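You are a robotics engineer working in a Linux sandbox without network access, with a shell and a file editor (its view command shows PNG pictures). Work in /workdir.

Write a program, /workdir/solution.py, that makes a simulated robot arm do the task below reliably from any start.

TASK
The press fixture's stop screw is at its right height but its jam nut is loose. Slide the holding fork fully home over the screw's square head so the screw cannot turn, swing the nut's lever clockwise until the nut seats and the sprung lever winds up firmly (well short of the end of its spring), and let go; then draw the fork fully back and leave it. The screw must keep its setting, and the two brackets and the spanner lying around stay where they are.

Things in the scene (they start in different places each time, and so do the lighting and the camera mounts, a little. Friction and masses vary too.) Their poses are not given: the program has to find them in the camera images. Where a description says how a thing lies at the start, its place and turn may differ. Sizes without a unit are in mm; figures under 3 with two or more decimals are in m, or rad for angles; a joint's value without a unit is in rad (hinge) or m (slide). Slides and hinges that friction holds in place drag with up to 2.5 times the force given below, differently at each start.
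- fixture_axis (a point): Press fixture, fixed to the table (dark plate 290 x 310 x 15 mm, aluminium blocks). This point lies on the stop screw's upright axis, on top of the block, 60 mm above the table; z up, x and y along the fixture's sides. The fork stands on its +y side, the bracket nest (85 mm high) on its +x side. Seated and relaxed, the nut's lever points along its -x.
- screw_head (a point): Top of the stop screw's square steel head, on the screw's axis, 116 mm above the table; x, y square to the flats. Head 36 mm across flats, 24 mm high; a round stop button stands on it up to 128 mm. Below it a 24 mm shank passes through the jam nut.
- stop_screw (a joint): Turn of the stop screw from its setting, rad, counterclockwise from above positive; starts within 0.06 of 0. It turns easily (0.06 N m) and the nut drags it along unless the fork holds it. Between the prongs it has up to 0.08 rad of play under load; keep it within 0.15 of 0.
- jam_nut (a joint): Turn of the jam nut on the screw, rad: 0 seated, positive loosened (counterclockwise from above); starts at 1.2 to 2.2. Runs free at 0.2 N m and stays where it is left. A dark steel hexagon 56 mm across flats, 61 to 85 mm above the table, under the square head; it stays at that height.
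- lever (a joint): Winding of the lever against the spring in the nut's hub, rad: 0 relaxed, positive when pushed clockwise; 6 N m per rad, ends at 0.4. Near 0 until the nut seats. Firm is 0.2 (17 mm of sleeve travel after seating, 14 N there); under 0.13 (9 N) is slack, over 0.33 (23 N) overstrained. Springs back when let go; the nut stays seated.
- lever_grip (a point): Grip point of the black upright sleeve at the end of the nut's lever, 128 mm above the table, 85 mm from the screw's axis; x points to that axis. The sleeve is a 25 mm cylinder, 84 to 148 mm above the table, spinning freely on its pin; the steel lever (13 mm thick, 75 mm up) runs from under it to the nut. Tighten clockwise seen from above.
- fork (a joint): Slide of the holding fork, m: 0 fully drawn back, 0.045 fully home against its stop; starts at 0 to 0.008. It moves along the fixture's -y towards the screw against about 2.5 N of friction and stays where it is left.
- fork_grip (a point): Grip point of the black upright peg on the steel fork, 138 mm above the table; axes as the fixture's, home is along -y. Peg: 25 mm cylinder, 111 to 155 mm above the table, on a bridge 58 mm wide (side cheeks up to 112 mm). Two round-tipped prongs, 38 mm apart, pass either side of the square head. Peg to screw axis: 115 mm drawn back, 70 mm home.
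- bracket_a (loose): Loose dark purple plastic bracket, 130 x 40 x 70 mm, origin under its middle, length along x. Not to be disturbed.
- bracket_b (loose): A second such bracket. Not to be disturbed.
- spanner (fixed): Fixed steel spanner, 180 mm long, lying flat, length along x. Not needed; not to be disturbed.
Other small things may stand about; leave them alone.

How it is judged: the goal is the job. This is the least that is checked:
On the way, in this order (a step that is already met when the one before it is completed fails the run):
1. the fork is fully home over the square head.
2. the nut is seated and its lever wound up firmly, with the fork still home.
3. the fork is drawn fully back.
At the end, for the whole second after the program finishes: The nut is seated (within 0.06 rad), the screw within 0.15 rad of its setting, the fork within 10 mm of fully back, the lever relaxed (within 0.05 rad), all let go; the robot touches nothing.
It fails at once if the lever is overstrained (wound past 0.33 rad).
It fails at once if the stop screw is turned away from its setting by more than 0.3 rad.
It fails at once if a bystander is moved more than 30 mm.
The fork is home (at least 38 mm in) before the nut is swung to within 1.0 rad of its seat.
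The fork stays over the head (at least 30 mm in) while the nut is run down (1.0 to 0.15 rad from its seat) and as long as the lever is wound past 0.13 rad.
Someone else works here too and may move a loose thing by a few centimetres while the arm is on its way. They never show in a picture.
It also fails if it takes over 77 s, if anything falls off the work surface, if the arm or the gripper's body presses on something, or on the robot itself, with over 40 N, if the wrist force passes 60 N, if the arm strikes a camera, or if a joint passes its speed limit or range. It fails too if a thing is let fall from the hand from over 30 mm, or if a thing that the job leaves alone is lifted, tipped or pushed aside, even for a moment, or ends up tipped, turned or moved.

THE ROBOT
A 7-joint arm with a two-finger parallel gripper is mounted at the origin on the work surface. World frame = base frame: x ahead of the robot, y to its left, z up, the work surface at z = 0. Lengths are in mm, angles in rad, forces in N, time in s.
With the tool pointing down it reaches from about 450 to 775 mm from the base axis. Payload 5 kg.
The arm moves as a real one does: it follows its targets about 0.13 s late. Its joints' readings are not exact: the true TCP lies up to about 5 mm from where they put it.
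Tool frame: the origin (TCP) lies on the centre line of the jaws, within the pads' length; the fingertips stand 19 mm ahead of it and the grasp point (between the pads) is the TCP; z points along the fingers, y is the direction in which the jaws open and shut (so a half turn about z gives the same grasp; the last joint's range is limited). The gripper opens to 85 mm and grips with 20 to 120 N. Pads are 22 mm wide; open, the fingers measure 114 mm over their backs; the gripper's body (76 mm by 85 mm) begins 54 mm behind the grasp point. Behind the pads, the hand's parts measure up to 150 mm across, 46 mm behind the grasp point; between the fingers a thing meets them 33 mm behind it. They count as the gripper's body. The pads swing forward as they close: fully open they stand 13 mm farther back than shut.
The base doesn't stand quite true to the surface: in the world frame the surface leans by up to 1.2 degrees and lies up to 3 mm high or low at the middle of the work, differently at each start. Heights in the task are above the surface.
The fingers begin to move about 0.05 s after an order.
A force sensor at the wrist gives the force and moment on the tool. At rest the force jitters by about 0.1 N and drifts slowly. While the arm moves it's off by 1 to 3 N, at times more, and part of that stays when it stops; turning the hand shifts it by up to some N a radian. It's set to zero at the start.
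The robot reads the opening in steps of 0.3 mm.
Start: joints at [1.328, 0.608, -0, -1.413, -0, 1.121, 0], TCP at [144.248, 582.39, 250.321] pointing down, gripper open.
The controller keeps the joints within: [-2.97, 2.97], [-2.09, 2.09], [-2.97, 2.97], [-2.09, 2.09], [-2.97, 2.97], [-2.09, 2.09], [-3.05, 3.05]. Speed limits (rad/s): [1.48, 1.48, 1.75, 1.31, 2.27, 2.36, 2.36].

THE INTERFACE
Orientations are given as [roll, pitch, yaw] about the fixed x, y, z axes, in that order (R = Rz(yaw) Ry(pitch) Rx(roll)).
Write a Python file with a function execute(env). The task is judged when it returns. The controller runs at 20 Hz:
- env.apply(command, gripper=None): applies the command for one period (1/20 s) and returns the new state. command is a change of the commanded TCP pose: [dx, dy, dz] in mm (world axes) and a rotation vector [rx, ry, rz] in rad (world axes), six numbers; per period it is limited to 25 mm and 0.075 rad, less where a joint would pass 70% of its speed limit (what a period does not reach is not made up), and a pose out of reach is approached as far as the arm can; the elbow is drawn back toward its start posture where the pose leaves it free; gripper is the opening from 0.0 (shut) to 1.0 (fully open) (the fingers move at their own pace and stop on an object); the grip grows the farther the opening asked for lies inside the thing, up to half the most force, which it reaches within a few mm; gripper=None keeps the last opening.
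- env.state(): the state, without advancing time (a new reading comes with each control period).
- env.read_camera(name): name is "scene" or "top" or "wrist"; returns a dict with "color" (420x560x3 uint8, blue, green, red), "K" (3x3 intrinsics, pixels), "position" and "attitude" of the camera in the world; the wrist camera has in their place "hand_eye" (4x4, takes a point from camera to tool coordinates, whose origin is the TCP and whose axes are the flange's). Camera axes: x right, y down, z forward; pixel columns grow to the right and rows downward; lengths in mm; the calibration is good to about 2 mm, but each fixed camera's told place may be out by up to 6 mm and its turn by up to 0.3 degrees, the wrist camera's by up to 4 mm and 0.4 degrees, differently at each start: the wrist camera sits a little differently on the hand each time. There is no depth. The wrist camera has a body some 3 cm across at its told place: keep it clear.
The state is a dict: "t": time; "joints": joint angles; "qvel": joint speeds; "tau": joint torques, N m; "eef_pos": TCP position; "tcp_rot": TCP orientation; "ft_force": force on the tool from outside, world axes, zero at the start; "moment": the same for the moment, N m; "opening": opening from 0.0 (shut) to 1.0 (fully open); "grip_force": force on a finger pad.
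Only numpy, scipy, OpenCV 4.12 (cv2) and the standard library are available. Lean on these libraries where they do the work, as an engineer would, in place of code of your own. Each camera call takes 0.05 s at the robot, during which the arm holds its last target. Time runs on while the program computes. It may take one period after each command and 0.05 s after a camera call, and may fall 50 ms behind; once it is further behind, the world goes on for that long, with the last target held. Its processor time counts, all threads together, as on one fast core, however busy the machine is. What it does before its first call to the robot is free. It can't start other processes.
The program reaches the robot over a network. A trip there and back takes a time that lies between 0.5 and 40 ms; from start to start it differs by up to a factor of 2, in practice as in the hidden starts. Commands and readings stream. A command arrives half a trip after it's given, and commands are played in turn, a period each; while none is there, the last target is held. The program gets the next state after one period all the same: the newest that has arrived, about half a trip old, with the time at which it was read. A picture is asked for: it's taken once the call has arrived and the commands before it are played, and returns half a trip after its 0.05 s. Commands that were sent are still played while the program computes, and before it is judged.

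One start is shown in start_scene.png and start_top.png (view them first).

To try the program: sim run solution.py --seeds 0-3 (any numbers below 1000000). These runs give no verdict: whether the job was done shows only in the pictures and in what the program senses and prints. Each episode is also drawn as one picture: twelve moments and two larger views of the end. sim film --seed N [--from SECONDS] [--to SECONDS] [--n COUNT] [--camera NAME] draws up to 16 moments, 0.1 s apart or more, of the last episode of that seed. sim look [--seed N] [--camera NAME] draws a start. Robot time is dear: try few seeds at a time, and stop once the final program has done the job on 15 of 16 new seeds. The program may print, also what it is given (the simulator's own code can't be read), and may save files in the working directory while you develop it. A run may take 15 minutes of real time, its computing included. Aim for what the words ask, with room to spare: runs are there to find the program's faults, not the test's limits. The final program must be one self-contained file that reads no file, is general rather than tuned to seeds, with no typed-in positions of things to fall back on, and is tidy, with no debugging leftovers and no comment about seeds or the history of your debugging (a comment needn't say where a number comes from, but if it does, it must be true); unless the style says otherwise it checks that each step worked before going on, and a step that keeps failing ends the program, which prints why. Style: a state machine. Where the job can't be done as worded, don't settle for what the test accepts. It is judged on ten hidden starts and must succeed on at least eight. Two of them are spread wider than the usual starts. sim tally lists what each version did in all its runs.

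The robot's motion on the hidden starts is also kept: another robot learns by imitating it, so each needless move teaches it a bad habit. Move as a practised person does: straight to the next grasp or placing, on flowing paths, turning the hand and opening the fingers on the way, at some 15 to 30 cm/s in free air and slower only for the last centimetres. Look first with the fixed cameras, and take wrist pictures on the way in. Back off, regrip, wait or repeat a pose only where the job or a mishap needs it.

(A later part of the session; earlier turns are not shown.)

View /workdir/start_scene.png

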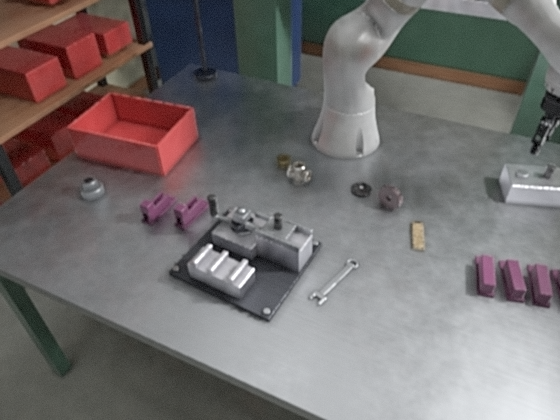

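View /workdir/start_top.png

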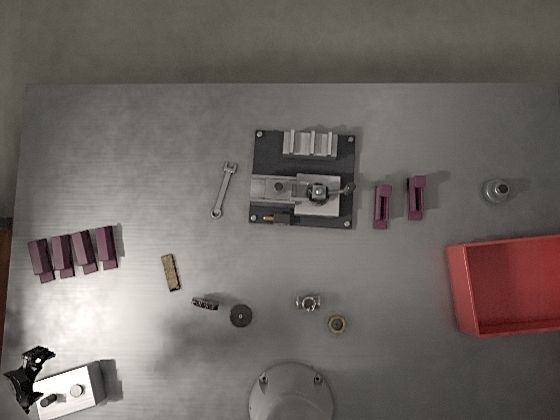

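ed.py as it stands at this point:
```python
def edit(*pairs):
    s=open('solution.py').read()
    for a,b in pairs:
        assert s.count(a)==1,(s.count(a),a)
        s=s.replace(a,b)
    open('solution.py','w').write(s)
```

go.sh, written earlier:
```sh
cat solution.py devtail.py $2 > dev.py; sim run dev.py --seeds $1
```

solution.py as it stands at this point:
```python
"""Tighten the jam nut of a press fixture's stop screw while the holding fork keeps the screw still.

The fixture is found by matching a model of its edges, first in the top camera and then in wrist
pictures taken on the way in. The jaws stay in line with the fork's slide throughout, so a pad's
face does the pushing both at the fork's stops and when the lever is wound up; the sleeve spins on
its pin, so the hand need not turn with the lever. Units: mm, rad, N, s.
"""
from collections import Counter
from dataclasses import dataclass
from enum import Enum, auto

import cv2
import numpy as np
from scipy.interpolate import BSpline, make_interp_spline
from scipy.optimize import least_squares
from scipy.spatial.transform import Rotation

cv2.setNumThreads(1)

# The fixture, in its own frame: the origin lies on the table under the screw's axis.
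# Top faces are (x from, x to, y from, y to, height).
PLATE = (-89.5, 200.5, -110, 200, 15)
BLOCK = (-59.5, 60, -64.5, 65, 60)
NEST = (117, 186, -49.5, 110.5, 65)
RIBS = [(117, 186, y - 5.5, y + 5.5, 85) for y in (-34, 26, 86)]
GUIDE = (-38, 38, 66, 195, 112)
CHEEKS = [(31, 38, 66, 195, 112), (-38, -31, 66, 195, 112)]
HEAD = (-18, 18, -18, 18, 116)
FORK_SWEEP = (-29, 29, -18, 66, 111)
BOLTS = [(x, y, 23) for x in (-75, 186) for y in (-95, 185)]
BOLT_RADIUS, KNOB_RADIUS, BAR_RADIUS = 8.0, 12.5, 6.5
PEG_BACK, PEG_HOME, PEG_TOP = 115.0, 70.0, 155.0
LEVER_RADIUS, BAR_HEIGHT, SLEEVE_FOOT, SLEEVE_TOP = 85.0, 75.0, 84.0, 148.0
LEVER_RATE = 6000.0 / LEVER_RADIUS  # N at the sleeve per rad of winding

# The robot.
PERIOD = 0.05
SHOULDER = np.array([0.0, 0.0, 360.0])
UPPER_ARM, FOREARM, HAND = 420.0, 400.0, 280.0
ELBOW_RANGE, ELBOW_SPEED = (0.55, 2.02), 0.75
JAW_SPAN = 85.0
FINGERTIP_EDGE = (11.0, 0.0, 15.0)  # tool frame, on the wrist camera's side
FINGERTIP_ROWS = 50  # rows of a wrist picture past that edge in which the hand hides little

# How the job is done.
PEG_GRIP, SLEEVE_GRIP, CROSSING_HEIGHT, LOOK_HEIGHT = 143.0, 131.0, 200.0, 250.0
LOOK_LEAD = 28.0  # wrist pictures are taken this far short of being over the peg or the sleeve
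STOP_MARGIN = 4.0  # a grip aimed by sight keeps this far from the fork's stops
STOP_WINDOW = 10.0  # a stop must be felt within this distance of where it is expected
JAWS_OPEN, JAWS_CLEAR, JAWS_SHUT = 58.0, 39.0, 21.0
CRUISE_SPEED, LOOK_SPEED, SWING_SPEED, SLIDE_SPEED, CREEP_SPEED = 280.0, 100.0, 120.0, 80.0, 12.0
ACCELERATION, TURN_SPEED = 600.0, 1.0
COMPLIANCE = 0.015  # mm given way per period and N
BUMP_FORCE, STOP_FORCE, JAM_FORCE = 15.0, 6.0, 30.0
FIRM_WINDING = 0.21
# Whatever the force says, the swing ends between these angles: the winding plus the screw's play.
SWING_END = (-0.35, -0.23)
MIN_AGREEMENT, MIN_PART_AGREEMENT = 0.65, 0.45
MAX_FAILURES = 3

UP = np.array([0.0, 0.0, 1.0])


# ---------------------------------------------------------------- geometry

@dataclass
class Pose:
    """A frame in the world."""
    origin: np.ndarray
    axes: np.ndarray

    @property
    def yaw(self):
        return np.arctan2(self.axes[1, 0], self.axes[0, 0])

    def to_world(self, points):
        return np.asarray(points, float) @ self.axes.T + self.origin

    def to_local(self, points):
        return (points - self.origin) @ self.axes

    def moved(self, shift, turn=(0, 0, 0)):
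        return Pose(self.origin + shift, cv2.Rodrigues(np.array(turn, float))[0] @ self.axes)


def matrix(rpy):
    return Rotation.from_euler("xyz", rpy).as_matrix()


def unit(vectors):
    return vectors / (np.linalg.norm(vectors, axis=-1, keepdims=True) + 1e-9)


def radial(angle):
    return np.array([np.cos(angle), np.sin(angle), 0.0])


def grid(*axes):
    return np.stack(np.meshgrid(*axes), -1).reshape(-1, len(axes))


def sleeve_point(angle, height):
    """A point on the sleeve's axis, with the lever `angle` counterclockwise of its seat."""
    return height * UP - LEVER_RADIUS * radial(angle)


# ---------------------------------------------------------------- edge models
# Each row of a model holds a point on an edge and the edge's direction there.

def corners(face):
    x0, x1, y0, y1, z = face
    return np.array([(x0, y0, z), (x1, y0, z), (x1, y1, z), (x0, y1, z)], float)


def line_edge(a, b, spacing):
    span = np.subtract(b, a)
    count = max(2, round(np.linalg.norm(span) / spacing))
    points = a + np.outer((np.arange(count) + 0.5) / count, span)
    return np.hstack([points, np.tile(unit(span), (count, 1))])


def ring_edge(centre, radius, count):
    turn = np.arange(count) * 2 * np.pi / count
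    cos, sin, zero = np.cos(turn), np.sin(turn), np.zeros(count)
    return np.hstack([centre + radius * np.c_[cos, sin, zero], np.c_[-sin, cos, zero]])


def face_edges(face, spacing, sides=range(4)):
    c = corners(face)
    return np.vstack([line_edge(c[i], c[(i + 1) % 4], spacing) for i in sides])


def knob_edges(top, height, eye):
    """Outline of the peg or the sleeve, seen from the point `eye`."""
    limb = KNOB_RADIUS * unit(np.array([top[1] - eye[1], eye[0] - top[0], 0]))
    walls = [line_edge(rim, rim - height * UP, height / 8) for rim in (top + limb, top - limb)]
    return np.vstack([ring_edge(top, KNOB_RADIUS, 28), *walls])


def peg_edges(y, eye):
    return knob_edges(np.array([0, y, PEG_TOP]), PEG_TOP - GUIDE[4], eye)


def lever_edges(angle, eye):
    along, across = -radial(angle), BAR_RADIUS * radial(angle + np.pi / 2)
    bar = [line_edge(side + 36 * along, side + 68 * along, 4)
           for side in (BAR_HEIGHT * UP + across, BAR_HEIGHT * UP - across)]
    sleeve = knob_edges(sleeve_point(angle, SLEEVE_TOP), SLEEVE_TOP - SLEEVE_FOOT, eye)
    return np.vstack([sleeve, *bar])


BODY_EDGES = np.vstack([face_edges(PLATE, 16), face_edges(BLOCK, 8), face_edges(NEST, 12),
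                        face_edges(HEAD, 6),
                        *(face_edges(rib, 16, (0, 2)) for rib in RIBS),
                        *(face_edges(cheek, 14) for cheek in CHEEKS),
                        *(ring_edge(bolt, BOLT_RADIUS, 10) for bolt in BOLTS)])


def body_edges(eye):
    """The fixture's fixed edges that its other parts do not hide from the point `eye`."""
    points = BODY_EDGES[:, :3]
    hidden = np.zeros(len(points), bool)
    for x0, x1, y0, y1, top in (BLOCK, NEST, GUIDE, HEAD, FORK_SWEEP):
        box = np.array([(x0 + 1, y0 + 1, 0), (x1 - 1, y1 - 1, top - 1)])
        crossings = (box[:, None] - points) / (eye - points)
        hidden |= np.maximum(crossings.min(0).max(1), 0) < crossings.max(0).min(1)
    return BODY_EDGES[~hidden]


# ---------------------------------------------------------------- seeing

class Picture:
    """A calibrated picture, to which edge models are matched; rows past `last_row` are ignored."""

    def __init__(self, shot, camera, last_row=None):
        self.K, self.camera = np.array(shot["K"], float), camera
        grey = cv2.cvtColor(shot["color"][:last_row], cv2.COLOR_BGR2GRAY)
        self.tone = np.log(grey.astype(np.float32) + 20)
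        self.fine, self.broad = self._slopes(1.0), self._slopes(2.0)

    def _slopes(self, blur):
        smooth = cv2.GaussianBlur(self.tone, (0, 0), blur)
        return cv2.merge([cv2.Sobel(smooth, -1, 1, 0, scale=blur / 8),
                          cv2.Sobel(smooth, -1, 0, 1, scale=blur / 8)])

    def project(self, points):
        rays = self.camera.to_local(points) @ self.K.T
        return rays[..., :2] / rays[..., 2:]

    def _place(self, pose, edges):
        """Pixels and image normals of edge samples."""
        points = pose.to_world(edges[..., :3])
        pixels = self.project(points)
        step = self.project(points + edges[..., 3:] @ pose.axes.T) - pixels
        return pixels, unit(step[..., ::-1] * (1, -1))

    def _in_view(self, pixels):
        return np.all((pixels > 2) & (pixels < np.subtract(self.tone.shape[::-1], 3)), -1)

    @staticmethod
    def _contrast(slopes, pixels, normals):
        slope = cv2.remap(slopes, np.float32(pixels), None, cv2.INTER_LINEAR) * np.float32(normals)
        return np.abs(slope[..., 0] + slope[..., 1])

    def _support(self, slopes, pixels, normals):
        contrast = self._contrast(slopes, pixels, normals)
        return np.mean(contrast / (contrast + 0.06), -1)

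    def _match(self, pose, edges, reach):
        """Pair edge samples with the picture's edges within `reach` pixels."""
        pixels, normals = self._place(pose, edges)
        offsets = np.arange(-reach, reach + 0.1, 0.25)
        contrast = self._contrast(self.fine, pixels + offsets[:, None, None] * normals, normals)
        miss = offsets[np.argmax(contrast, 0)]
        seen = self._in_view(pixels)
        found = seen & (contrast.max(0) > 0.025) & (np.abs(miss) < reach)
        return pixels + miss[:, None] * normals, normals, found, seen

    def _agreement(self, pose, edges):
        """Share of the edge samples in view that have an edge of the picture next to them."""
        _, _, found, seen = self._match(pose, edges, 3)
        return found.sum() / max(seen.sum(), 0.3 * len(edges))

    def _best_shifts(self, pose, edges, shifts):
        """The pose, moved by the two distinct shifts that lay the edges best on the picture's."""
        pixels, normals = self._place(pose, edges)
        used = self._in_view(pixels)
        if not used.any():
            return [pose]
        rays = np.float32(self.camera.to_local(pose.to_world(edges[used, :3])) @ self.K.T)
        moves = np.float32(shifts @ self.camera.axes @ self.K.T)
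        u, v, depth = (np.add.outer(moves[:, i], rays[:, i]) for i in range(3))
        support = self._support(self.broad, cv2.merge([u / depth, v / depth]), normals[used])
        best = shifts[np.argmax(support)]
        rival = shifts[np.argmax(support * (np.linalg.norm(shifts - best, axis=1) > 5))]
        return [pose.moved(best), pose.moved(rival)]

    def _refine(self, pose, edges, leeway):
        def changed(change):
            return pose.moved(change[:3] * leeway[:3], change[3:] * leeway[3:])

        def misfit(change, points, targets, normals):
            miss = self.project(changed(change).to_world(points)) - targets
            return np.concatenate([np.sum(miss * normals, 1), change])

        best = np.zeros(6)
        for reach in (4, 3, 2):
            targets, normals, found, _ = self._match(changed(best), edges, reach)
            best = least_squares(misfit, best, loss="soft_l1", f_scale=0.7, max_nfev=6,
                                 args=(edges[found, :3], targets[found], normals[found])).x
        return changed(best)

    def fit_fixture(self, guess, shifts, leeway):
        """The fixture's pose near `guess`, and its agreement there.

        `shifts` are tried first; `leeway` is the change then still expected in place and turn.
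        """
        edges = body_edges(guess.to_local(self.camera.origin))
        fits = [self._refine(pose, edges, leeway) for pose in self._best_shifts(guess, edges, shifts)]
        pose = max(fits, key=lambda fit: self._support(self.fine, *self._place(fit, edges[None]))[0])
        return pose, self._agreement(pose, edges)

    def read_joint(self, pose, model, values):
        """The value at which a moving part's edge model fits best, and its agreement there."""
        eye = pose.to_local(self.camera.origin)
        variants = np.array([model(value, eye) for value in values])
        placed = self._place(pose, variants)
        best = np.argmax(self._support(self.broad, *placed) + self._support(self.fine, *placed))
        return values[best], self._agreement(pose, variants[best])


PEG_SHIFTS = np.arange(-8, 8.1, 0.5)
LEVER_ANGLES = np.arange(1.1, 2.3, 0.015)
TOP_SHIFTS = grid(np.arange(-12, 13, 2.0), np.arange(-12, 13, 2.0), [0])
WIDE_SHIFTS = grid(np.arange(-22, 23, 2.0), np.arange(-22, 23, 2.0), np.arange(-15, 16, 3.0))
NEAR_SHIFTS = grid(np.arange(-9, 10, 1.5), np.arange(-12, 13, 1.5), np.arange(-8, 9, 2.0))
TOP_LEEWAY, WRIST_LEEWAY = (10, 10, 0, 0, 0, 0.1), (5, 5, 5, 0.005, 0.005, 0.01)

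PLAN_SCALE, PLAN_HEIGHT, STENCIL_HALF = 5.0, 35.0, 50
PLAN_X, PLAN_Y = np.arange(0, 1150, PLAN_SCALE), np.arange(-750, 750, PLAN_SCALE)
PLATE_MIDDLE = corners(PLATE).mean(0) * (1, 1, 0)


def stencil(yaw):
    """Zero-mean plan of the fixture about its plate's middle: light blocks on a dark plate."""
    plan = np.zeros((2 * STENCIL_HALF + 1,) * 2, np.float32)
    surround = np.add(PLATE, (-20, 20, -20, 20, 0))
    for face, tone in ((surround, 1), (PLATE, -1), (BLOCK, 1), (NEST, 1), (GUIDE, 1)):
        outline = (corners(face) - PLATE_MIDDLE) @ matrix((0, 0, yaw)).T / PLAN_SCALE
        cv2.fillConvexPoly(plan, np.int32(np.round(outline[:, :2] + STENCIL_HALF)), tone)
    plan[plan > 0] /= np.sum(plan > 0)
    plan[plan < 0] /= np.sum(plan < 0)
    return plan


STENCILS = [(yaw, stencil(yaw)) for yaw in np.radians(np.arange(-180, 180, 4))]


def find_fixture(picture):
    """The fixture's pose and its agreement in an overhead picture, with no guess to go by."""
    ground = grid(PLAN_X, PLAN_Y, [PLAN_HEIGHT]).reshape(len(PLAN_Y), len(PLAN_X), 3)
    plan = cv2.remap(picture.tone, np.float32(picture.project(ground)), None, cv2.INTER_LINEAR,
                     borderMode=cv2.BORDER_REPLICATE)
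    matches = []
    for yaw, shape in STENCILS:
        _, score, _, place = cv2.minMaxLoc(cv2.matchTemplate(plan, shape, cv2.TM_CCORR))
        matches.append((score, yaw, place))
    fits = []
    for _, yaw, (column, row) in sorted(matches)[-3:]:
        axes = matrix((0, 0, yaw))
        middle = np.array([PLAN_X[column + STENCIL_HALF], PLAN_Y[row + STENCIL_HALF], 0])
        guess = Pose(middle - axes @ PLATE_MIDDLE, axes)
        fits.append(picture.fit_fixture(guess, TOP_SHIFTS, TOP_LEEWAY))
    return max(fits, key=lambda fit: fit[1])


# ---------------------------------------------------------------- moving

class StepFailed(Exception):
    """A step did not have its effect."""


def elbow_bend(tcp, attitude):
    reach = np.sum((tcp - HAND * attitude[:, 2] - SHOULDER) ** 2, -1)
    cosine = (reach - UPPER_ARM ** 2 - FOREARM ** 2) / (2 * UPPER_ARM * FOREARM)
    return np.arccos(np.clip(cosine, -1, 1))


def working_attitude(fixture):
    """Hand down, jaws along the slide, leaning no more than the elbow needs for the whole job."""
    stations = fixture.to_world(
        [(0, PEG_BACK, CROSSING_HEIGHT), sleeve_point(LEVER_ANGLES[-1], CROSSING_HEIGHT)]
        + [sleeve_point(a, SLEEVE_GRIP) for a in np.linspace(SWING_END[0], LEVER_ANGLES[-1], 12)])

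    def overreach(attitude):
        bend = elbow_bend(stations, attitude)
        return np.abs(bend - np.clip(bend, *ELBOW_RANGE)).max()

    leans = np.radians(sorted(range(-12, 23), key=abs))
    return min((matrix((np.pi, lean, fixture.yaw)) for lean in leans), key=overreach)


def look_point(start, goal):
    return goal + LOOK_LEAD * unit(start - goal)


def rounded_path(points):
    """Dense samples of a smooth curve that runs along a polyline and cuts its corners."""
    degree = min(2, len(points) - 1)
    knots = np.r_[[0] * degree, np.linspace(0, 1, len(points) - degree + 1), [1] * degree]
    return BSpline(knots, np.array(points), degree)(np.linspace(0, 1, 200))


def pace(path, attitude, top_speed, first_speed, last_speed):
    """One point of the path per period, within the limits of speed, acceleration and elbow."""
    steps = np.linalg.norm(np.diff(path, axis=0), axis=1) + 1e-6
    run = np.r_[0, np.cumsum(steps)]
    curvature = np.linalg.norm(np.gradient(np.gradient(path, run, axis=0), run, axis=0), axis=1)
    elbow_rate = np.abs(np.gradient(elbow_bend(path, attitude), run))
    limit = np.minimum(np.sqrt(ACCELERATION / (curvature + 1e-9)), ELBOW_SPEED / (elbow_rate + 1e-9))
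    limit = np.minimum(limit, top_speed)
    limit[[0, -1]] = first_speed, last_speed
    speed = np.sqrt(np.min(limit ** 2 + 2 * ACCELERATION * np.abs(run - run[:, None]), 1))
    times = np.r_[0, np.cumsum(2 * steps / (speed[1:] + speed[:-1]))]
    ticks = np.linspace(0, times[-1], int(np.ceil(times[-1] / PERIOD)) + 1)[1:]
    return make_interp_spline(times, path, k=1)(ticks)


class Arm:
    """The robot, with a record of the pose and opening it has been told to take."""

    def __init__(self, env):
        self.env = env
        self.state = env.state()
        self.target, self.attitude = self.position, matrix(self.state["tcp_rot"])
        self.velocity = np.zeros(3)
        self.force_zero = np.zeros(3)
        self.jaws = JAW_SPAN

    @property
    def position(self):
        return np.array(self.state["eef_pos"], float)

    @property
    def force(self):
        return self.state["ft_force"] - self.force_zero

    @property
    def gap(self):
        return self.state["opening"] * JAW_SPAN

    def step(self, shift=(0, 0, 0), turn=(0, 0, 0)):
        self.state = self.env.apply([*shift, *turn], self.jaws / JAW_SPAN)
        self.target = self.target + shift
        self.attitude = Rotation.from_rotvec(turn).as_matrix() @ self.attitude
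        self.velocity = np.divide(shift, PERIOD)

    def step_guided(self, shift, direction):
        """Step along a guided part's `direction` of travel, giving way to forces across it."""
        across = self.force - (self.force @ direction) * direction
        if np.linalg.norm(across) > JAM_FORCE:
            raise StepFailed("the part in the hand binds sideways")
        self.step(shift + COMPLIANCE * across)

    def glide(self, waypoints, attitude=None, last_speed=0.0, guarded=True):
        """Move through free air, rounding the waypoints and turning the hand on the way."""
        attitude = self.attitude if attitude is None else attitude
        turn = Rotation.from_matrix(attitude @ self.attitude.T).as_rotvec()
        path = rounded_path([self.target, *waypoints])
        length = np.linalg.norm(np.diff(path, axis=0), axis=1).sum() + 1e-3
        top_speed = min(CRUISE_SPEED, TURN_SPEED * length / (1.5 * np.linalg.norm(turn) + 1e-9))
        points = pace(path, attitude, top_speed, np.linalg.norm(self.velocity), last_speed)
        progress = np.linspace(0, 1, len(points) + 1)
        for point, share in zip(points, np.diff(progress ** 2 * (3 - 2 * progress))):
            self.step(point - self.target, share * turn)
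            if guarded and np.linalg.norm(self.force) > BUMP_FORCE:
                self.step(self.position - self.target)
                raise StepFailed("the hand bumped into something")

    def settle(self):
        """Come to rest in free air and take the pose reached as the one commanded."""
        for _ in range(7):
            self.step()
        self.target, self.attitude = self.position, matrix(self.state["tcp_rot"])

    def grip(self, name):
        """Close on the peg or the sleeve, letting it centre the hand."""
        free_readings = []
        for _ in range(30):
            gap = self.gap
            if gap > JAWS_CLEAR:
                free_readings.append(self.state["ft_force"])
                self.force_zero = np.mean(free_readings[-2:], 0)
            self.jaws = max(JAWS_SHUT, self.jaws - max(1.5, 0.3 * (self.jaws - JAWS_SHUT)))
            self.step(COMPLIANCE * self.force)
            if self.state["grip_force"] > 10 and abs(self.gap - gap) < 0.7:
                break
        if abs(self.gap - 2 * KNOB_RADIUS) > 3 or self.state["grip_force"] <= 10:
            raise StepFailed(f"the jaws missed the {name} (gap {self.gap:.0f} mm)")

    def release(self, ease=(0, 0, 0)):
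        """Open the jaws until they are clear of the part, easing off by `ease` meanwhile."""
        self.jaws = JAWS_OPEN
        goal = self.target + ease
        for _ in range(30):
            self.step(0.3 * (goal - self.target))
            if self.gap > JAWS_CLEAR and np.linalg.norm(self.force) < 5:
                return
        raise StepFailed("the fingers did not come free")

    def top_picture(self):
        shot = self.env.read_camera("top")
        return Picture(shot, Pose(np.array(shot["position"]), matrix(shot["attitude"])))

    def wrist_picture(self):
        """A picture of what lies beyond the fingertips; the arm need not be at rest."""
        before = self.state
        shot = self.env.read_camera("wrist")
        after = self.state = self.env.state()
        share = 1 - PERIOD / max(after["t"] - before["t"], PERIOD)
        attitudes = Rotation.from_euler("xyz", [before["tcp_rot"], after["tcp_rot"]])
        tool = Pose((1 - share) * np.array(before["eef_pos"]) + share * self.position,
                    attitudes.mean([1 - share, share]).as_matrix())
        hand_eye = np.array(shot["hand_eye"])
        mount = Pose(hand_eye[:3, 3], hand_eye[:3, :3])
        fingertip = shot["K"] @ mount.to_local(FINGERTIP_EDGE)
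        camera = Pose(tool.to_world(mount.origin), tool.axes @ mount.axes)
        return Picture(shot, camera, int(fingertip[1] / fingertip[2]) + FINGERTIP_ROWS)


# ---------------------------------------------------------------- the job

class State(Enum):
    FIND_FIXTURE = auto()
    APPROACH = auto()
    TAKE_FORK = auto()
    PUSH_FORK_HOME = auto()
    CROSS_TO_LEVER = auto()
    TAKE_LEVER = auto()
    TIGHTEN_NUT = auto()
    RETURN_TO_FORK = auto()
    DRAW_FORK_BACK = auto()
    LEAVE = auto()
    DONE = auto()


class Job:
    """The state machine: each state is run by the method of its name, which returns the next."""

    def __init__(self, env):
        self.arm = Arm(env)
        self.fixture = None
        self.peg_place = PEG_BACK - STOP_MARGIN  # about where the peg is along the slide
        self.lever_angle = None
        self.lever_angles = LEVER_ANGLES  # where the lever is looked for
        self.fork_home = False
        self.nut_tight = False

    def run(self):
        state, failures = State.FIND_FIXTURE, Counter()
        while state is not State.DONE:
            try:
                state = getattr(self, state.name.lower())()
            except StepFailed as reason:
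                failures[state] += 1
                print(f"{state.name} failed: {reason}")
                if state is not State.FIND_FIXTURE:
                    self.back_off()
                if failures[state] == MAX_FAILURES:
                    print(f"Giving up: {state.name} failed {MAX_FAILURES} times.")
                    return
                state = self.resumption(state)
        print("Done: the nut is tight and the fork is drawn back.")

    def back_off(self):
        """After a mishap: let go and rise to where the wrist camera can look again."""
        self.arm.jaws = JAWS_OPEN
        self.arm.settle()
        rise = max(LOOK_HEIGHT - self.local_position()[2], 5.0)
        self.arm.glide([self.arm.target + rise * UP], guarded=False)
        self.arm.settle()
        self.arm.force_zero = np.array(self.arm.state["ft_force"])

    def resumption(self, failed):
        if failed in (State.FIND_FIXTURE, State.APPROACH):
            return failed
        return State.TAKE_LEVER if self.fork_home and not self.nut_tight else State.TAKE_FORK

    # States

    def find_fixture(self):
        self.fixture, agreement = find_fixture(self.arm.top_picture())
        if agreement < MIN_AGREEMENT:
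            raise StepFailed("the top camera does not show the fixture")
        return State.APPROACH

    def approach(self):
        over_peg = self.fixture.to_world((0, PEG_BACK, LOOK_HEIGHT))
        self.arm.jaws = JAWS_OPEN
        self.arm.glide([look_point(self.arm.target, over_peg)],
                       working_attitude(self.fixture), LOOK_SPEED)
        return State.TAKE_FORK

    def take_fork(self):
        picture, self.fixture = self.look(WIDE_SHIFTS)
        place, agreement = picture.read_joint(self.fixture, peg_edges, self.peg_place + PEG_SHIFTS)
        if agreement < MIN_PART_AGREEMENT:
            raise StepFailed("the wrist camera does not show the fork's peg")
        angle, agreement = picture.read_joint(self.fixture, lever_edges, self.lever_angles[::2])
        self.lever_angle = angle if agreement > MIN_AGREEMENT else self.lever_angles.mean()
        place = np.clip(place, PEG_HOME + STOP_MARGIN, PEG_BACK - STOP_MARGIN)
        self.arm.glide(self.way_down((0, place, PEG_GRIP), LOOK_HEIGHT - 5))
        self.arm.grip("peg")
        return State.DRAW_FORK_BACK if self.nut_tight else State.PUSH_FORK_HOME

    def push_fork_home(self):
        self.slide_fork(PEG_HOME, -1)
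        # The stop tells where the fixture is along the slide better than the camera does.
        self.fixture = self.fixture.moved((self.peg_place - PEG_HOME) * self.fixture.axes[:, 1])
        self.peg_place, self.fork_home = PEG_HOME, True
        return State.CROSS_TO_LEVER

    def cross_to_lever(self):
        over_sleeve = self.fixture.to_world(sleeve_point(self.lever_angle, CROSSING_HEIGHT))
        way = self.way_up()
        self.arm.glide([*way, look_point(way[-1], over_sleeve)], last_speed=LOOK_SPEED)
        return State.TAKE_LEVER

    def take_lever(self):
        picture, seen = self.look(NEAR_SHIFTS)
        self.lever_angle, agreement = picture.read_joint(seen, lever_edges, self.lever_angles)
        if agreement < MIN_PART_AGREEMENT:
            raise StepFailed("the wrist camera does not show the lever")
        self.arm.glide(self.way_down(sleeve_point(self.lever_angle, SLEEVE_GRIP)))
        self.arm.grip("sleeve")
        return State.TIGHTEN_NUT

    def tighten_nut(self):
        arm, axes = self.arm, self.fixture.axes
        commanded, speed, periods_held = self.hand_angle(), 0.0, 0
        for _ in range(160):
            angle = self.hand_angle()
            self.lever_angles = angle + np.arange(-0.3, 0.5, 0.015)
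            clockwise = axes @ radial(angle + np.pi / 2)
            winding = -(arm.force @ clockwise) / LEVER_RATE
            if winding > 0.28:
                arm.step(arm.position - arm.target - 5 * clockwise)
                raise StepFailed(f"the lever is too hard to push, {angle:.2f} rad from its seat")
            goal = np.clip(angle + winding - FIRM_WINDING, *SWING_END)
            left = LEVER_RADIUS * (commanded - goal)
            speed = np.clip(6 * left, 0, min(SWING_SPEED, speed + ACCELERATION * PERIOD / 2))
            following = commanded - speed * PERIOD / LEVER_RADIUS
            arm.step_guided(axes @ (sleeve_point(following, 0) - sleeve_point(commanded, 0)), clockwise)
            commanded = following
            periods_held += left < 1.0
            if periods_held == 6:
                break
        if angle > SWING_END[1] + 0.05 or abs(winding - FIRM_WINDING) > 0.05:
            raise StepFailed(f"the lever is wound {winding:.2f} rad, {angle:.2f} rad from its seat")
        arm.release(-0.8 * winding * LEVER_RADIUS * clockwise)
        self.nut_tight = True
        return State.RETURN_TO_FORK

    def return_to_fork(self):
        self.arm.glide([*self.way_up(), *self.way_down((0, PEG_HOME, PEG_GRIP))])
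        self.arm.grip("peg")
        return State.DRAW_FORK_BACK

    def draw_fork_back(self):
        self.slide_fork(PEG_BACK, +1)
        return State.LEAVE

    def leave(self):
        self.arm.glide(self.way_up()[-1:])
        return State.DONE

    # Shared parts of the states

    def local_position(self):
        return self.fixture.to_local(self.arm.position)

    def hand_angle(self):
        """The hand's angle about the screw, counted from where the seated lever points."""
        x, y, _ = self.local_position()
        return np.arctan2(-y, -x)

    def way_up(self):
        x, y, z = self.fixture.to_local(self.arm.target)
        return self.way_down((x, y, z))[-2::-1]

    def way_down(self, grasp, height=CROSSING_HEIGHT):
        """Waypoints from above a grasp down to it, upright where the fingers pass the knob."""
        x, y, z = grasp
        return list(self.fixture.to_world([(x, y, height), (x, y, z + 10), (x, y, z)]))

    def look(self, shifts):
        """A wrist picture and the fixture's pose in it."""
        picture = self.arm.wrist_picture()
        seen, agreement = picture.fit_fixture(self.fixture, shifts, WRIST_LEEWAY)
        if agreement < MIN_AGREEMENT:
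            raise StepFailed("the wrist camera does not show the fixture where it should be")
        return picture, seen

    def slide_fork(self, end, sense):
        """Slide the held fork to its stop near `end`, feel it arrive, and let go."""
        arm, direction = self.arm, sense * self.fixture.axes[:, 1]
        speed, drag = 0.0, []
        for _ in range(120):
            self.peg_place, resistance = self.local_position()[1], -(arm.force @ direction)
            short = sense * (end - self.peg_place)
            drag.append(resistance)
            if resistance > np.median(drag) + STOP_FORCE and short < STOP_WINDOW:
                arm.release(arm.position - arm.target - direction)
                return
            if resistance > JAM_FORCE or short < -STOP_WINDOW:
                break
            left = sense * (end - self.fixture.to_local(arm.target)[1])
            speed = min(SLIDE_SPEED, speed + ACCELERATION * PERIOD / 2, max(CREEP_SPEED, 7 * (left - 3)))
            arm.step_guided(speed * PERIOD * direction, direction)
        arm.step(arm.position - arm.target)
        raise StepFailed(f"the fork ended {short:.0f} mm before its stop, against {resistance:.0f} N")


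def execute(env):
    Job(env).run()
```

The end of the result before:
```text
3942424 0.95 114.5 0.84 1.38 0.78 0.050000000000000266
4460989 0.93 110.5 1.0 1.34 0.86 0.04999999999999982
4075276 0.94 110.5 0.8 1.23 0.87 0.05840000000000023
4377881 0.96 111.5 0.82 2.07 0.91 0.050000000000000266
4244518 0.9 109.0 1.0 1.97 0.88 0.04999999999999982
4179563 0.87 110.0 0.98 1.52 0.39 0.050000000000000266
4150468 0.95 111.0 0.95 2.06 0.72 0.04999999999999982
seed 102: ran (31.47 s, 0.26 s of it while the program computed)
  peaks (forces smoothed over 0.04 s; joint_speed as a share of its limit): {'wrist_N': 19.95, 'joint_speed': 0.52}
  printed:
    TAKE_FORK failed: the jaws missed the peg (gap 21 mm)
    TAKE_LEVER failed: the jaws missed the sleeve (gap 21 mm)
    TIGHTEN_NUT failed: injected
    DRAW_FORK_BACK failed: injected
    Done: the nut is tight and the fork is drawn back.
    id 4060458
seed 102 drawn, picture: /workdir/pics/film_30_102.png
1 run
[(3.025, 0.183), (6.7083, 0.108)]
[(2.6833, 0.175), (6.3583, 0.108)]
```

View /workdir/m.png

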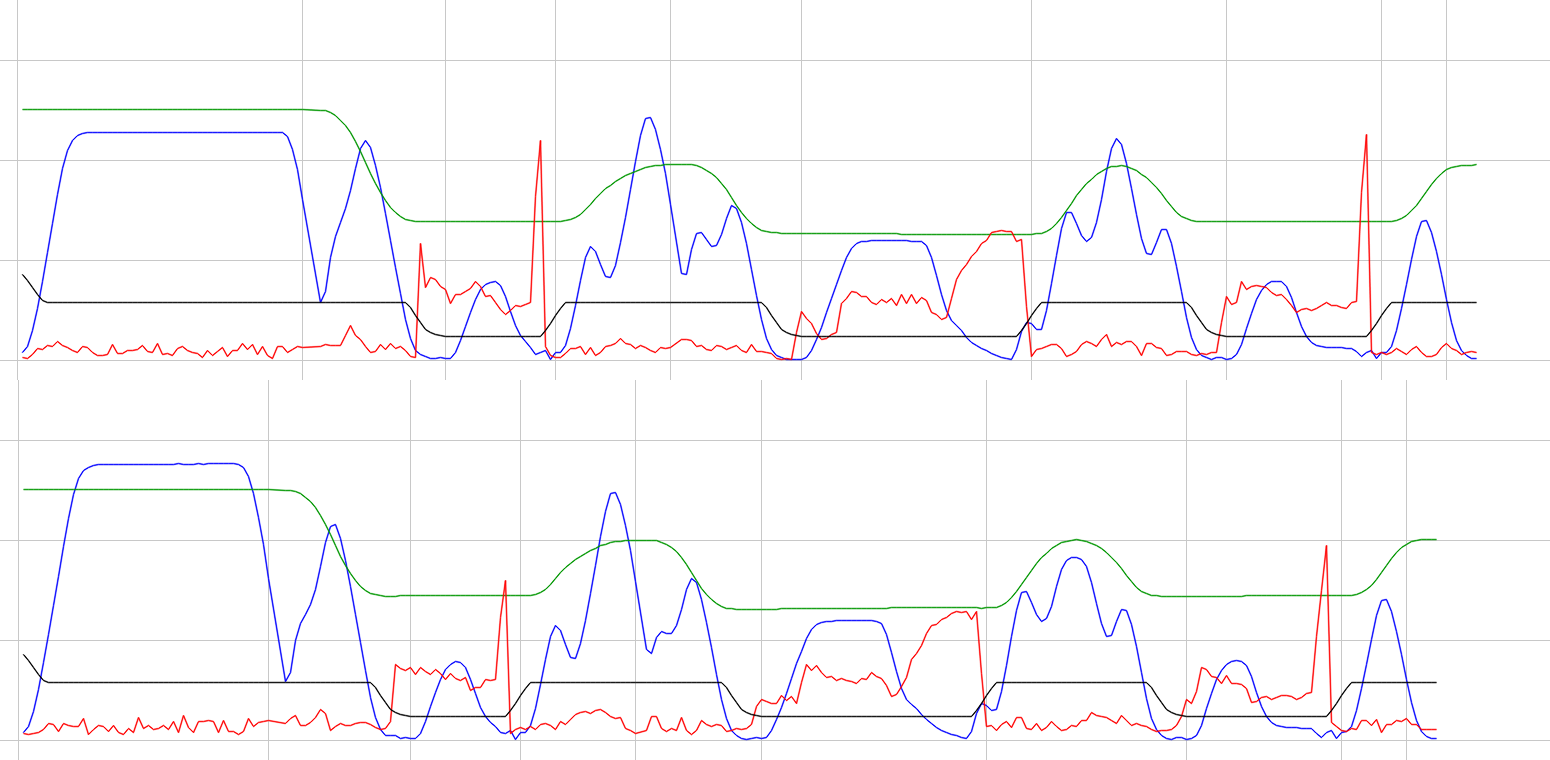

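```bash
cd /workdir; export OMP_NUM_THREADS=1; python3 ev.py 4060458 | tail -1; python3 - <<'E'
from ed import edit
edit(
('''        angle, agreement = picture.read_joint(self.fixture, lever_edges, self.lever_angles[::2])
        self.lever_angle = angle if agreement > MIN_AGREEMENT else self.lever_angles.mean()
''',''),
('''LOOK_HEIGHT - 5))
''','''LOOK_HEIGHT - 5))
        # The lever is at this picture's border: its angle only sets the course for a closer look.
        angle, agreement = picture.read_joint(self.fixture, lever_edges, self.lever_angles)
        self.lever_angle = angle if agreement > MIN_AGREEMENT else self.lever_angles.mean()
'''),
('''where it should be")
''','''where it should be")
        self.arm.coast()
'''),
('''    def step_guided(''','''    def coast(self):
        self.step(self.velocity * PERIOD)

    def step_guided('''),
('"""A wrist picture and the fixture\'s pose in it."""','"""A wrist picture and the fixture\'s pose in it; the hand keeps going meanwhile."""'),
("LOOK_LEAD = 28.0","LOOK_LEAD = 36.0"),
("CRUISE_SPEED, LOOK_SPEED, SWING_SPEED, SLIDE_SPEED, CREEP_SPEED = 280.0, 100.0, 120.0, 80.0, 12.0","CRUISE_SPEED, HOP_SPEED, LOOK_SPEED = 280.0, 175.0, 110.0\nSWING_SPEED, SLIDE_SPEED, CREEP_SPEED = 120.0, 80.0, 12.0"),
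("attitude=None, last_speed=0.0, guarded=True","attitude=None, speed=HOP_SPEED, last_speed=0.0, guarded=True"),
("min(CRUISE_SPEED, TURN","min(speed, TURN"),
("working_attitude(self.fixture), LOOK_SPEED)","working_attitude(self.fixture), CRUISE_SPEED, LOOK_SPEED)"),
("FIRM_WINDING = 0.21","FIRM_WINDING, MAX_WINDING, WINDING_TOLERANCE = 0.21, 0.28, 0.05"),
("winding > 0.28:","winding > MAX_WINDING:"),
("if angle > SWING_END[1] + 0.05 or abs(winding - FIRM_WINDING) > 0.05:","if max(angle - SWING_END[1], abs(winding - FIRM_WINDING)) > WINDING_TOLERANCE:"),
('''    limit = np.minimum(np.sqrt(ACCELERATION / (curvature + 1e-9)), ELBOW_SPEED / (elbow_rate + 1e-9))
    limit = np.minimum(limit, top_speed)''','''    limit = np.minimum(np.sqrt(ACCELERATION / (curvature + 1e-9)), top_speed)
    limit = np.minimum(limit, ELBOW_SPEED / (elbow_rate + 1e-9))'''),
('''            arm.step_guided(axes @ (sleeve_point(following, 0) - sleeve_point(commanded, 0)), clockwise)''','''            chord = sleeve_point(following, 0) - sleeve_point(commanded, 0)
            arm.step_guided(axes @ chord, clockwise)'''),
('''            speed = min(SLIDE_SPEED, speed + ACCELERATION * PERIOD / 2, max(CREEP_SPEED, 7 * (left - 3)))''','''            wanted = np.clip(7 * (left - 3), CREEP_SPEED, SLIDE_SPEED)
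            speed = min(wanted, speed + ACCELERATION * PERIOD / 2)'''),
('''        fits = [self._refine(pose, edges, leeway) for pose in self._best_shifts(guess, edges, shifts)]''','''        starts = self._best_shifts(guess, edges, shifts)
        fits = [self._refine(start, edges, leeway) for start in starts]'''),
('''    def tighten_nut(self):
''','''    def tighten_nut(self):
        """Swing the lever about the screw until the force shows it wound up, then let it go."""
'''),
)
E
sed -n '1,62p;345,700p' solution.py; awk 'length>100' solution.py; sh go.sh 126,138 > out.txt; cat out.txt; python3 ev.py $(awk '$1=="id"{print $2}' out.txt); for k in $(awk '$1=="id"{print $2}' out.txt); do python3 -c "
import pickle,numpy as np
t=np.array([l[3]['t'] for l in pickle.load(open('data/r_$k.pkl','rb'))[0]]);d=np.diff(t);print(d[d>.06])"; done
```

```text
    peg 108.0/0.93 lever first -0.07 wrist 1.86/0.85 | swing -0.294 F 13.5 stroke 47.0 | END peg 116.0 screw -0.05 bar -0.16 peaks [3, 8, 19, 3, 7, 15, 6, 23, 2, 1]
"""Tighten the jam nut of a press fixture's stop screw while the holding fork keeps the screw still.

The fixture is found by matching a model of its edges, first in the top camera and then in wrist
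pictures taken on the way in. The jaws stay in line with the fork's slide throughout, so a pad's
face does the pushing both at the fork's stops and when the lever is wound up; the sleeve spins on
its pin, so the hand need not turn with the lever. Units: mm, rad, N, s.
"""
from collections import Counter
from dataclasses import dataclass
from enum import Enum, auto

import cv2
import numpy as np
from scipy.interpolate import BSpline, make_interp_spline
from scipy.optimize import least_squares
from scipy.spatial.transform import Rotation

cv2.setNumThreads(1)

# The fixture, in its own frame: the origin lies on the table under the screw's axis.
# Top faces are (x from, x to, y from, y to, height).
PLATE = (-89.5, 200.5, -110, 200, 15)
BLOCK = (-59.5, 60, -64.5, 65, 60)
NEST = (117, 186, -49.5, 110.5, 65)
RIBS = [(117, 186, y - 5.5, y + 5.5, 85) for y in (-34, 26, 86)]
GUIDE = (-38, 38, 66, 195, 112)
CHEEKS = [(31, 38, 66, 195, 112), (-38, -31, 66, 195, 112)]
HEAD = (-18, 18, -18, 18, 116)
FORK_SWEEP = (-29, 29, -18, 66, 111)
BOLTS = [(x, y, 23) for x in (-75, 186) for y in (-95, 185)]
BOLT_RADIUS, KNOB_RADIUS, BAR_RADIUS = 8.0, 12.5, 6.5
PEG_BACK, PEG_HOME, PEG_TOP = 115.0, 70.0, 155.0
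LEVER_RADIUS, BAR_HEIGHT, SLEEVE_FOOT, SLEEVE_TOP = 85.0, 75.0, 84.0, 148.0
LEVER_RATE = 6000.0 / LEVER_RADIUS  # N at the sleeve per rad of winding

# The robot.
PERIOD = 0.05
SHOULDER = np.array([0.0, 0.0, 360.0])
UPPER_ARM, FOREARM, HAND = 420.0, 400.0, 280.0
ELBOW_RANGE, ELBOW_SPEED = (0.55, 2.02), 0.75
JAW_SPAN = 85.0
FINGERTIP_EDGE = (11.0, 0.0, 15.0)  # tool frame, on the wrist camera's side
FINGERTIP_ROWS = 50  # rows of a wrist picture past that edge in which the hand hides little

# How the job is done.
PEG_GRIP, SLEEVE_GRIP, CROSSING_HEIGHT, LOOK_HEIGHT = 143.0, 131.0, 200.0, 250.0
LOOK_LEAD = 36.0  # wrist pictures are taken this far short of being over the peg or the sleeve
STOP_MARGIN = 4.0  # a grip aimed by sight keeps this far from the fork's stops
STOP_WINDOW = 10.0  # a stop must be felt within this distance of where it is expected
JAWS_OPEN, JAWS_CLEAR, JAWS_SHUT = 58.0, 39.0, 21.0
CRUISE_SPEED, HOP_SPEED, LOOK_SPEED = 280.0, 175.0, 110.0
SWING_SPEED, SLIDE_SPEED, CREEP_SPEED = 120.0, 80.0, 12.0
ACCELERATION, TURN_SPEED = 600.0, 1.0
COMPLIANCE = 0.015  # mm given way per period and N
BUMP_FORCE, STOP_FORCE, JAM_FORCE = 15.0, 6.0, 30.0
FIRM_WINDING, MAX_WINDING, WINDING_TOLERANCE = 0.21, 0.28, 0.05
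# Whatever the force says, the swing ends between these angles: the winding plus the screw's play.
SWING_END = (-0.35, -0.23)
MIN_AGREEMENT, MIN_PART_AGREEMENT = 0.65, 0.45
MAX_FAILURES = 3

UP = np.array([0.0, 0.0, 1.0])
def look_point(start, goal):
    return goal + LOOK_LEAD * unit(start - goal)


def rounded_path(points):
    """Dense samples of a smooth curve that runs along a polyline and cuts its corners."""
    degree = min(2, len(points) - 1)
    knots = np.r_[[0] * degree, np.linspace(0, 1, len(points) - degree + 1), [1] * degree]
    return BSpline(knots, np.array(points), degree)(np.linspace(0, 1, 200))


def pace(path, attitude, top_speed, first_speed, last_speed):
    """One point of the path per period, within the limits of speed, acceleration and elbow."""
    steps = np.linalg.norm(np.diff(path, axis=0), axis=1) + 1e-6
    run = np.r_[0, np.cumsum(steps)]
    curvature = np.linalg.norm(np.gradient(np.gradient(path, run, axis=0), run, axis=0), axis=1)
    elbow_rate = np.abs(np.gradient(elbow_bend(path, attitude), run))
    limit = np.minimum(np.sqrt(ACCELERATION / (curvature + 1e-9)), top_speed)
    limit = np.minimum(limit, ELBOW_SPEED / (elbow_rate + 1e-9))
    limit[[0, -1]] = first_speed, last_speed
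    speed = np.sqrt(np.min(limit ** 2 + 2 * ACCELERATION * np.abs(run - run[:, None]), 1))
    times = np.r_[0, np.cumsum(2 * steps / (speed[1:] + speed[:-1]))]
    ticks = np.linspace(0, times[-1], int(np.ceil(times[-1] / PERIOD)) + 1)[1:]
    return make_interp_spline(times, path, k=1)(ticks)


class Arm:
    """The robot, with a record of the pose and opening it has been told to take."""

    def __init__(self, env):
        self.env = env
        self.state = env.state()
        self.target, self.attitude = self.position, matrix(self.state["tcp_rot"])
        self.velocity = np.zeros(3)
        self.force_zero = np.zeros(3)
        self.jaws = JAW_SPAN

    @property
    def position(self):
        return np.array(self.state["eef_pos"], float)

    @property
    def force(self):
        return self.state["ft_force"] - self.force_zero

    @property
    def gap(self):
        return self.state["opening"] * JAW_SPAN

    def step(self, shift=(0, 0, 0), turn=(0, 0, 0)):
        self.state = self.env.apply([*shift, *turn], self.jaws / JAW_SPAN)
        self.target = self.target + shift
        self.attitude = Rotation.from_rotvec(turn).as_matrix() @ self.attitude
        self.velocity = np.divide(shift, PERIOD)

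    def coast(self):
        self.step(self.velocity * PERIOD)

    def step_guided(self, shift, direction):
        """Step along a guided part's `direction` of travel, giving way to forces across it."""
        across = self.force - (self.force @ direction) * direction
        if np.linalg.norm(across) > JAM_FORCE:
            raise StepFailed("the part in the hand binds sideways")
        self.step(shift + COMPLIANCE * across)

    def glide(self, waypoints, attitude=None, speed=HOP_SPEED, last_speed=0.0, guarded=True):
        """Move through free air, rounding the waypoints and turning the hand on the way."""
        attitude = self.attitude if attitude is None else attitude
        turn = Rotation.from_matrix(attitude @ self.attitude.T).as_rotvec()
        path = rounded_path([self.target, *waypoints])
        length = np.linalg.norm(np.diff(path, axis=0), axis=1).sum() + 1e-3
        top_speed = min(speed, TURN_SPEED * length / (1.5 * np.linalg.norm(turn) + 1e-9))
        points = pace(path, attitude, top_speed, np.linalg.norm(self.velocity), last_speed)
        progress = np.linspace(0, 1, len(points) + 1)
        for point, share in zip(points, np.diff(progress ** 2 * (3 - 2 * progress))):
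            self.step(point - self.target, share * turn)
            if guarded and np.linalg.norm(self.force) > BUMP_FORCE:
                self.step(self.position - self.target)
                raise StepFailed("the hand bumped into something")

    def settle(self):
        """Come to rest in free air and take the pose reached as the one commanded."""
        for _ in range(7):
            self.step()
        self.target, self.attitude = self.position, matrix(self.state["tcp_rot"])

    def grip(self, name):
        """Close on the peg or the sleeve, letting it centre the hand."""
        free_readings = []
        for _ in range(30):
            gap = self.gap
            if gap > JAWS_CLEAR:
                free_readings.append(self.state["ft_force"])
                self.force_zero = np.mean(free_readings[-2:], 0)
            self.jaws = max(JAWS_SHUT, self.jaws - max(1.5, 0.3 * (self.jaws - JAWS_SHUT)))
            self.step(COMPLIANCE * self.force)
            if self.state["grip_force"] > 10 and abs(self.gap - gap) < 0.7:
                break
        if abs(self.gap - 2 * KNOB_RADIUS) > 3 or self.state["grip_force"] <= 10:
            raise StepFailed(f"the jaws missed the {name} (gap {self.gap:.0f} mm)")

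    def release(self, ease=(0, 0, 0)):
        """Open the jaws until they are clear of the part, easing off by `ease` meanwhile."""
        self.jaws = JAWS_OPEN
        goal = self.target + ease
        for _ in range(30):
            self.step(0.3 * (goal - self.target))
            if self.gap > JAWS_CLEAR and np.linalg.norm(self.force) < 5:
                return
        raise StepFailed("the fingers did not come free")

    def top_picture(self):
        shot = self.env.read_camera("top")
        return Picture(shot, Pose(np.array(shot["position"]), matrix(shot["attitude"])))

    def wrist_picture(self):
        """A picture of what lies beyond the fingertips; the arm need not be at rest."""
        before = self.state
        shot = self.env.read_camera("wrist")
        after = self.state = self.env.state()
        share = 1 - PERIOD / max(after["t"] - before["t"], PERIOD)
        attitudes = Rotation.from_euler("xyz", [before["tcp_rot"], after["tcp_rot"]])
        tool = Pose((1 - share) * np.array(before["eef_pos"]) + share * self.position,
                    attitudes.mean([1 - share, share]).as_matrix())
        hand_eye = np.array(shot["hand_eye"])
        mount = Pose(hand_eye[:3, 3], hand_eye[:3, :3])
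        fingertip = shot["K"] @ mount.to_local(FINGERTIP_EDGE)
        camera = Pose(tool.to_world(mount.origin), tool.axes @ mount.axes)
        return Picture(shot, camera, int(fingertip[1] / fingertip[2]) + FINGERTIP_ROWS)


# ---------------------------------------------------------------- the job

class State(Enum):
    FIND_FIXTURE = auto()
    APPROACH = auto()
    TAKE_FORK = auto()
    PUSH_FORK_HOME = auto()
    CROSS_TO_LEVER = auto()
    TAKE_LEVER = auto()
    TIGHTEN_NUT = auto()
    RETURN_TO_FORK = auto()
    DRAW_FORK_BACK = auto()
    LEAVE = auto()
    DONE = auto()


class Job:
    """The state machine: each state is run by the method of its name, which returns the next."""

    def __init__(self, env):
        self.arm = Arm(env)
        self.fixture = None
        self.peg_place = PEG_BACK - STOP_MARGIN  # about where the peg is along the slide
        self.lever_angle = None
        self.lever_angles = LEVER_ANGLES  # where the lever is looked for
        self.fork_home = False
        self.nut_tight = False

    def run(self):
        state, failures = State.FIND_FIXTURE, Counter()
        while state is not State.DONE:
            try:
                state = getattr(self, state.name.lower())()
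            except StepFailed as reason:
                failures[state] += 1
                print(f"{state.name} failed: {reason}")
                if state is not State.FIND_FIXTURE:
                    self.back_off()
                if failures[state] == MAX_FAILURES:
                    print(f"Giving up: {state.name} failed {MAX_FAILURES} times.")
                    return
                state = self.resumption(state)
        print("Done: the nut is tight and the fork is drawn back.")

    def back_off(self):
        """After a mishap: let go and rise to where the wrist camera can look again."""
        self.arm.jaws = JAWS_OPEN
        self.arm.settle()
        rise = max(LOOK_HEIGHT - self.local_position()[2], 5.0)
        self.arm.glide([self.arm.target + rise * UP], guarded=False)
        self.arm.settle()
        self.arm.force_zero = np.array(self.arm.state["ft_force"])

    def resumption(self, failed):
        if failed in (State.FIND_FIXTURE, State.APPROACH):
            return failed
        return State.TAKE_LEVER if self.fork_home and not self.nut_tight else State.TAKE_FORK

    # States

    def find_fixture(self):
        self.fixture, agreement = find_fixture(self.arm.top_picture())
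        if agreement < MIN_AGREEMENT:
            raise StepFailed("the top camera does not show the fixture")
        return State.APPROACH

    def approach(self):
        over_peg = self.fixture.to_world((0, PEG_BACK, LOOK_HEIGHT))
        self.arm.jaws = JAWS_OPEN
        self.arm.glide([look_point(self.arm.target, over_peg)],
                       working_attitude(self.fixture), CRUISE_SPEED, LOOK_SPEED)
        return State.TAKE_FORK

    def take_fork(self):
        picture, self.fixture = self.look(WIDE_SHIFTS)
        place, agreement = picture.read_joint(self.fixture, peg_edges, self.peg_place + PEG_SHIFTS)
        if agreement < MIN_PART_AGREEMENT:
            raise StepFailed("the wrist camera does not show the fork's peg")
        place = np.clip(place, PEG_HOME + STOP_MARGIN, PEG_BACK - STOP_MARGIN)
        self.arm.glide(self.way_down((0, place, PEG_GRIP), LOOK_HEIGHT - 5))
        # The lever is at this picture's border: its angle only sets the course for a closer look.
        angle, agreement = picture.read_joint(self.fixture, lever_edges, self.lever_angles)
        self.lever_angle = angle if agreement > MIN_AGREEMENT else self.lever_angles.mean()
        self.arm.grip("peg")
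        return State.DRAW_FORK_BACK if self.nut_tight else State.PUSH_FORK_HOME

    def push_fork_home(self):
        self.slide_fork(PEG_HOME, -1)
        # The stop tells where the fixture is along the slide better than the camera does.
        self.fixture = self.fixture.moved((self.peg_place - PEG_HOME) * self.fixture.axes[:, 1])
        self.peg_place, self.fork_home = PEG_HOME, True
        return State.CROSS_TO_LEVER

    def cross_to_lever(self):
        over_sleeve = self.fixture.to_world(sleeve_point(self.lever_angle, CROSSING_HEIGHT))
        way = self.way_up()
        self.arm.glide([*way, look_point(way[-1], over_sleeve)], last_speed=LOOK_SPEED)
        return State.TAKE_LEVER

    def take_lever(self):
        picture, seen = self.look(NEAR_SHIFTS)
        self.lever_angle, agreement = picture.read_joint(seen, lever_edges, self.lever_angles)
        if agreement < MIN_PART_AGREEMENT:
            raise StepFailed("the wrist camera does not show the lever")
        self.arm.glide(self.way_down(sleeve_point(self.lever_angle, SLEEVE_GRIP)))
        self.arm.grip("sleeve")
        return State.TIGHTEN_NUT

    def tighten_nut(self):
        """Swing the lever about the screw until the force shows it wound up, then let it go."""
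        arm, axes = self.arm, self.fixture.axes
        commanded, speed, periods_held = self.hand_angle(), 0.0, 0
        for _ in range(160):
            angle = self.hand_angle()
            self.lever_angles = angle + np.arange(-0.3, 0.5, 0.015)
            clockwise = axes @ radial(angle + np.pi / 2)
            winding = -(arm.force @ clockwise) / LEVER_RATE
            if winding > MAX_WINDING:
                arm.step(arm.position - arm.target - 5 * clockwise)
                raise StepFailed(f"the lever is too hard to push, {angle:.2f} rad from its seat")
            goal = np.clip(angle + winding - FIRM_WINDING, *SWING_END)
            left = LEVER_RADIUS * (commanded - goal)
            speed = np.clip(6 * left, 0, min(SWING_SPEED, speed + ACCELERATION * PERIOD / 2))
            following = commanded - speed * PERIOD / LEVER_RADIUS
            chord = sleeve_point(following, 0) - sleeve_point(commanded, 0)
            arm.step_guided(axes @ chord, clockwise)
            commanded = following
            periods_held += left < 1.0
            if periods_held == 6:
                break
        if max(angle - SWING_END[1], abs(winding - FIRM_WINDING)) > WINDING_TOLERANCE:
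            raise StepFailed(f"the lever is wound {winding:.2f} rad, {angle:.2f} rad from its seat")
        arm.release(-0.8 * winding * LEVER_RADIUS * clockwise)
        self.nut_tight = True
        return State.RETURN_TO_FORK

    def return_to_fork(self):
        self.arm.glide([*self.way_up(), *self.way_down((0, PEG_HOME, PEG_GRIP))])
        self.arm.grip("peg")
        return State.DRAW_FORK_BACK

    def draw_fork_back(self):
        self.slide_fork(PEG_BACK, +1)
        return State.LEAVE

    def leave(self):
        self.arm.glide(self.way_up()[-1:])
        return State.DONE

    # Shared parts of the states

    def local_position(self):
        return self.fixture.to_local(self.arm.position)

    def hand_angle(self):
        """The hand's angle about the screw, counted from where the seated lever points."""
        x, y, _ = self.local_position()
        return np.arctan2(-y, -x)

    def way_up(self):
        x, y, z = self.fixture.to_local(self.arm.target)
        return self.way_down((x, y, z))[-2::-1]

    def way_down(self, grasp, height=CROSSING_HEIGHT):
        """Waypoints from above a grasp down to it, upright where the fingers pass the knob."""
        x, y, z = grasp
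        return list(self.fixture.to_world([(x, y, height), (x, y, z + 10), (x, y, z)]))

    def look(self, shifts):
        """A wrist picture and the fixture's pose in it; the hand keeps going meanwhile."""
        picture = self.arm.wrist_picture()
        seen, agreement = picture.fit_fixture(self.fixture, shifts, WRIST_LEEWAY)
        if agreement < MIN_AGREEMENT:
            raise StepFailed("the wrist camera does not show the fixture where it should be")
        self.arm.coast()
        return picture, seen

    def slide_fork(self, end, sense):
        """Slide the held fork to its stop near `end`, feel it arrive, and let go."""
        arm, direction = self.arm, sense * self.fixture.axes[:, 1]
        speed, drag = 0.0, []
        for _ in range(120):
            self.peg_place, resistance = self.local_position()[1], -(arm.force @ direction)
            short = sense * (end - self.peg_place)
            drag.append(resistance)
            if resistance > np.median(drag) + STOP_FORCE and short < STOP_WINDOW:
                arm.release(arm.position - arm.target - direction)
                return
            if resistance > JAM_FORCE or short < -STOP_WINDOW:
                break
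            left = sense * (end - self.fixture.to_local(arm.target)[1])
            wanted = np.clip(7 * (left - 3), CREEP_SPEED, SLIDE_SPEED)
            speed = min(wanted, speed + ACCELERATION * PERIOD / 2)
            arm.step_guided(speed * PERIOD * direction, direction)
        arm.step(arm.position - arm.target)
        raise StepFailed(f"the fork ended {short:.0f} mm before its stop, against {resistance:.0f} N")


def execute(env):
    Job(env).run()
        pose = max(fits, key=lambda fit: self._support(self.fine, *self._place(fit, edges[None]))[0])
        raise StepFailed(f"the fork ended {short:.0f} mm before its stop, against {resistance:.0f} N")
seed 126: ran (15.84 s, 0.18 s of it while the program computed)
  peaks (forces smoothed over 0.04 s; joint_speed as a share of its limit): {'wrist_N': 19.26, 'joint_speed': 0.36}
  printed:
    Done: the nut is tight and the fork is drawn back.
    id 4153801
seed 138: ran (16.33 s, 0.17 s of it while the program computed)
  peaks (forces smoothed over 0.04 s; joint_speed as a share of its limit): {'wrist_N': 18.89, 'joint_speed': 0.36}
  printed:
    Done: the nut is tight and the fork is drawn back.
    id 4188042
seed 126 drawn, picture: /workdir/pics/film_32_126.png
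seed 138 drawn, picture: /workdir/pics/film_32_138.png
2 run
4153801 [636.8 137.9  -2.9] yaw 49 lean -0 T 14.1 top->wrist [ 1.4  6.5 -2.9] offs [-0.0 -1.1 -0.0] [-1.0  1.1 -1.8] [-0.3 -0.6 -0.6] agr [90.0 80.0 92.0] drift 0.0 q4 -1.66
    peg 109.0/0.89 lever first 1.29 wrist 1.29/0.90 | swing -0.274 F 13.3 stroke 45.8 | END peg 115.5 screw -0.07 bar -0.06 peaks [2, 9, 18, 2, 2, 14, 8, 22, 2, 1]
4188042 [467.0 113.4  -7.7] yaw 51 lean 10 T 14.6 top->wrist [-2.2  7.8 -7.7] offs [0.0 2.4 0.0] [0.8 4.8 1.9] [0.4 2.9 2.3] agr [90.0 86.0 92.0] drift 0.1 q4 -2.00
    peg 110.5/0.89 lever first 2.09 wrist 2.12/0.68 | swing -0.243 F 12.0 stroke 45.7 | END peg 115.5 screw -0.03 bar -0.05 peaks [2, 9, 19, 2, 6, 13, 8, 22, 2, 1]
[0.1666 0.1084]
[0.1583 0.1083]
```

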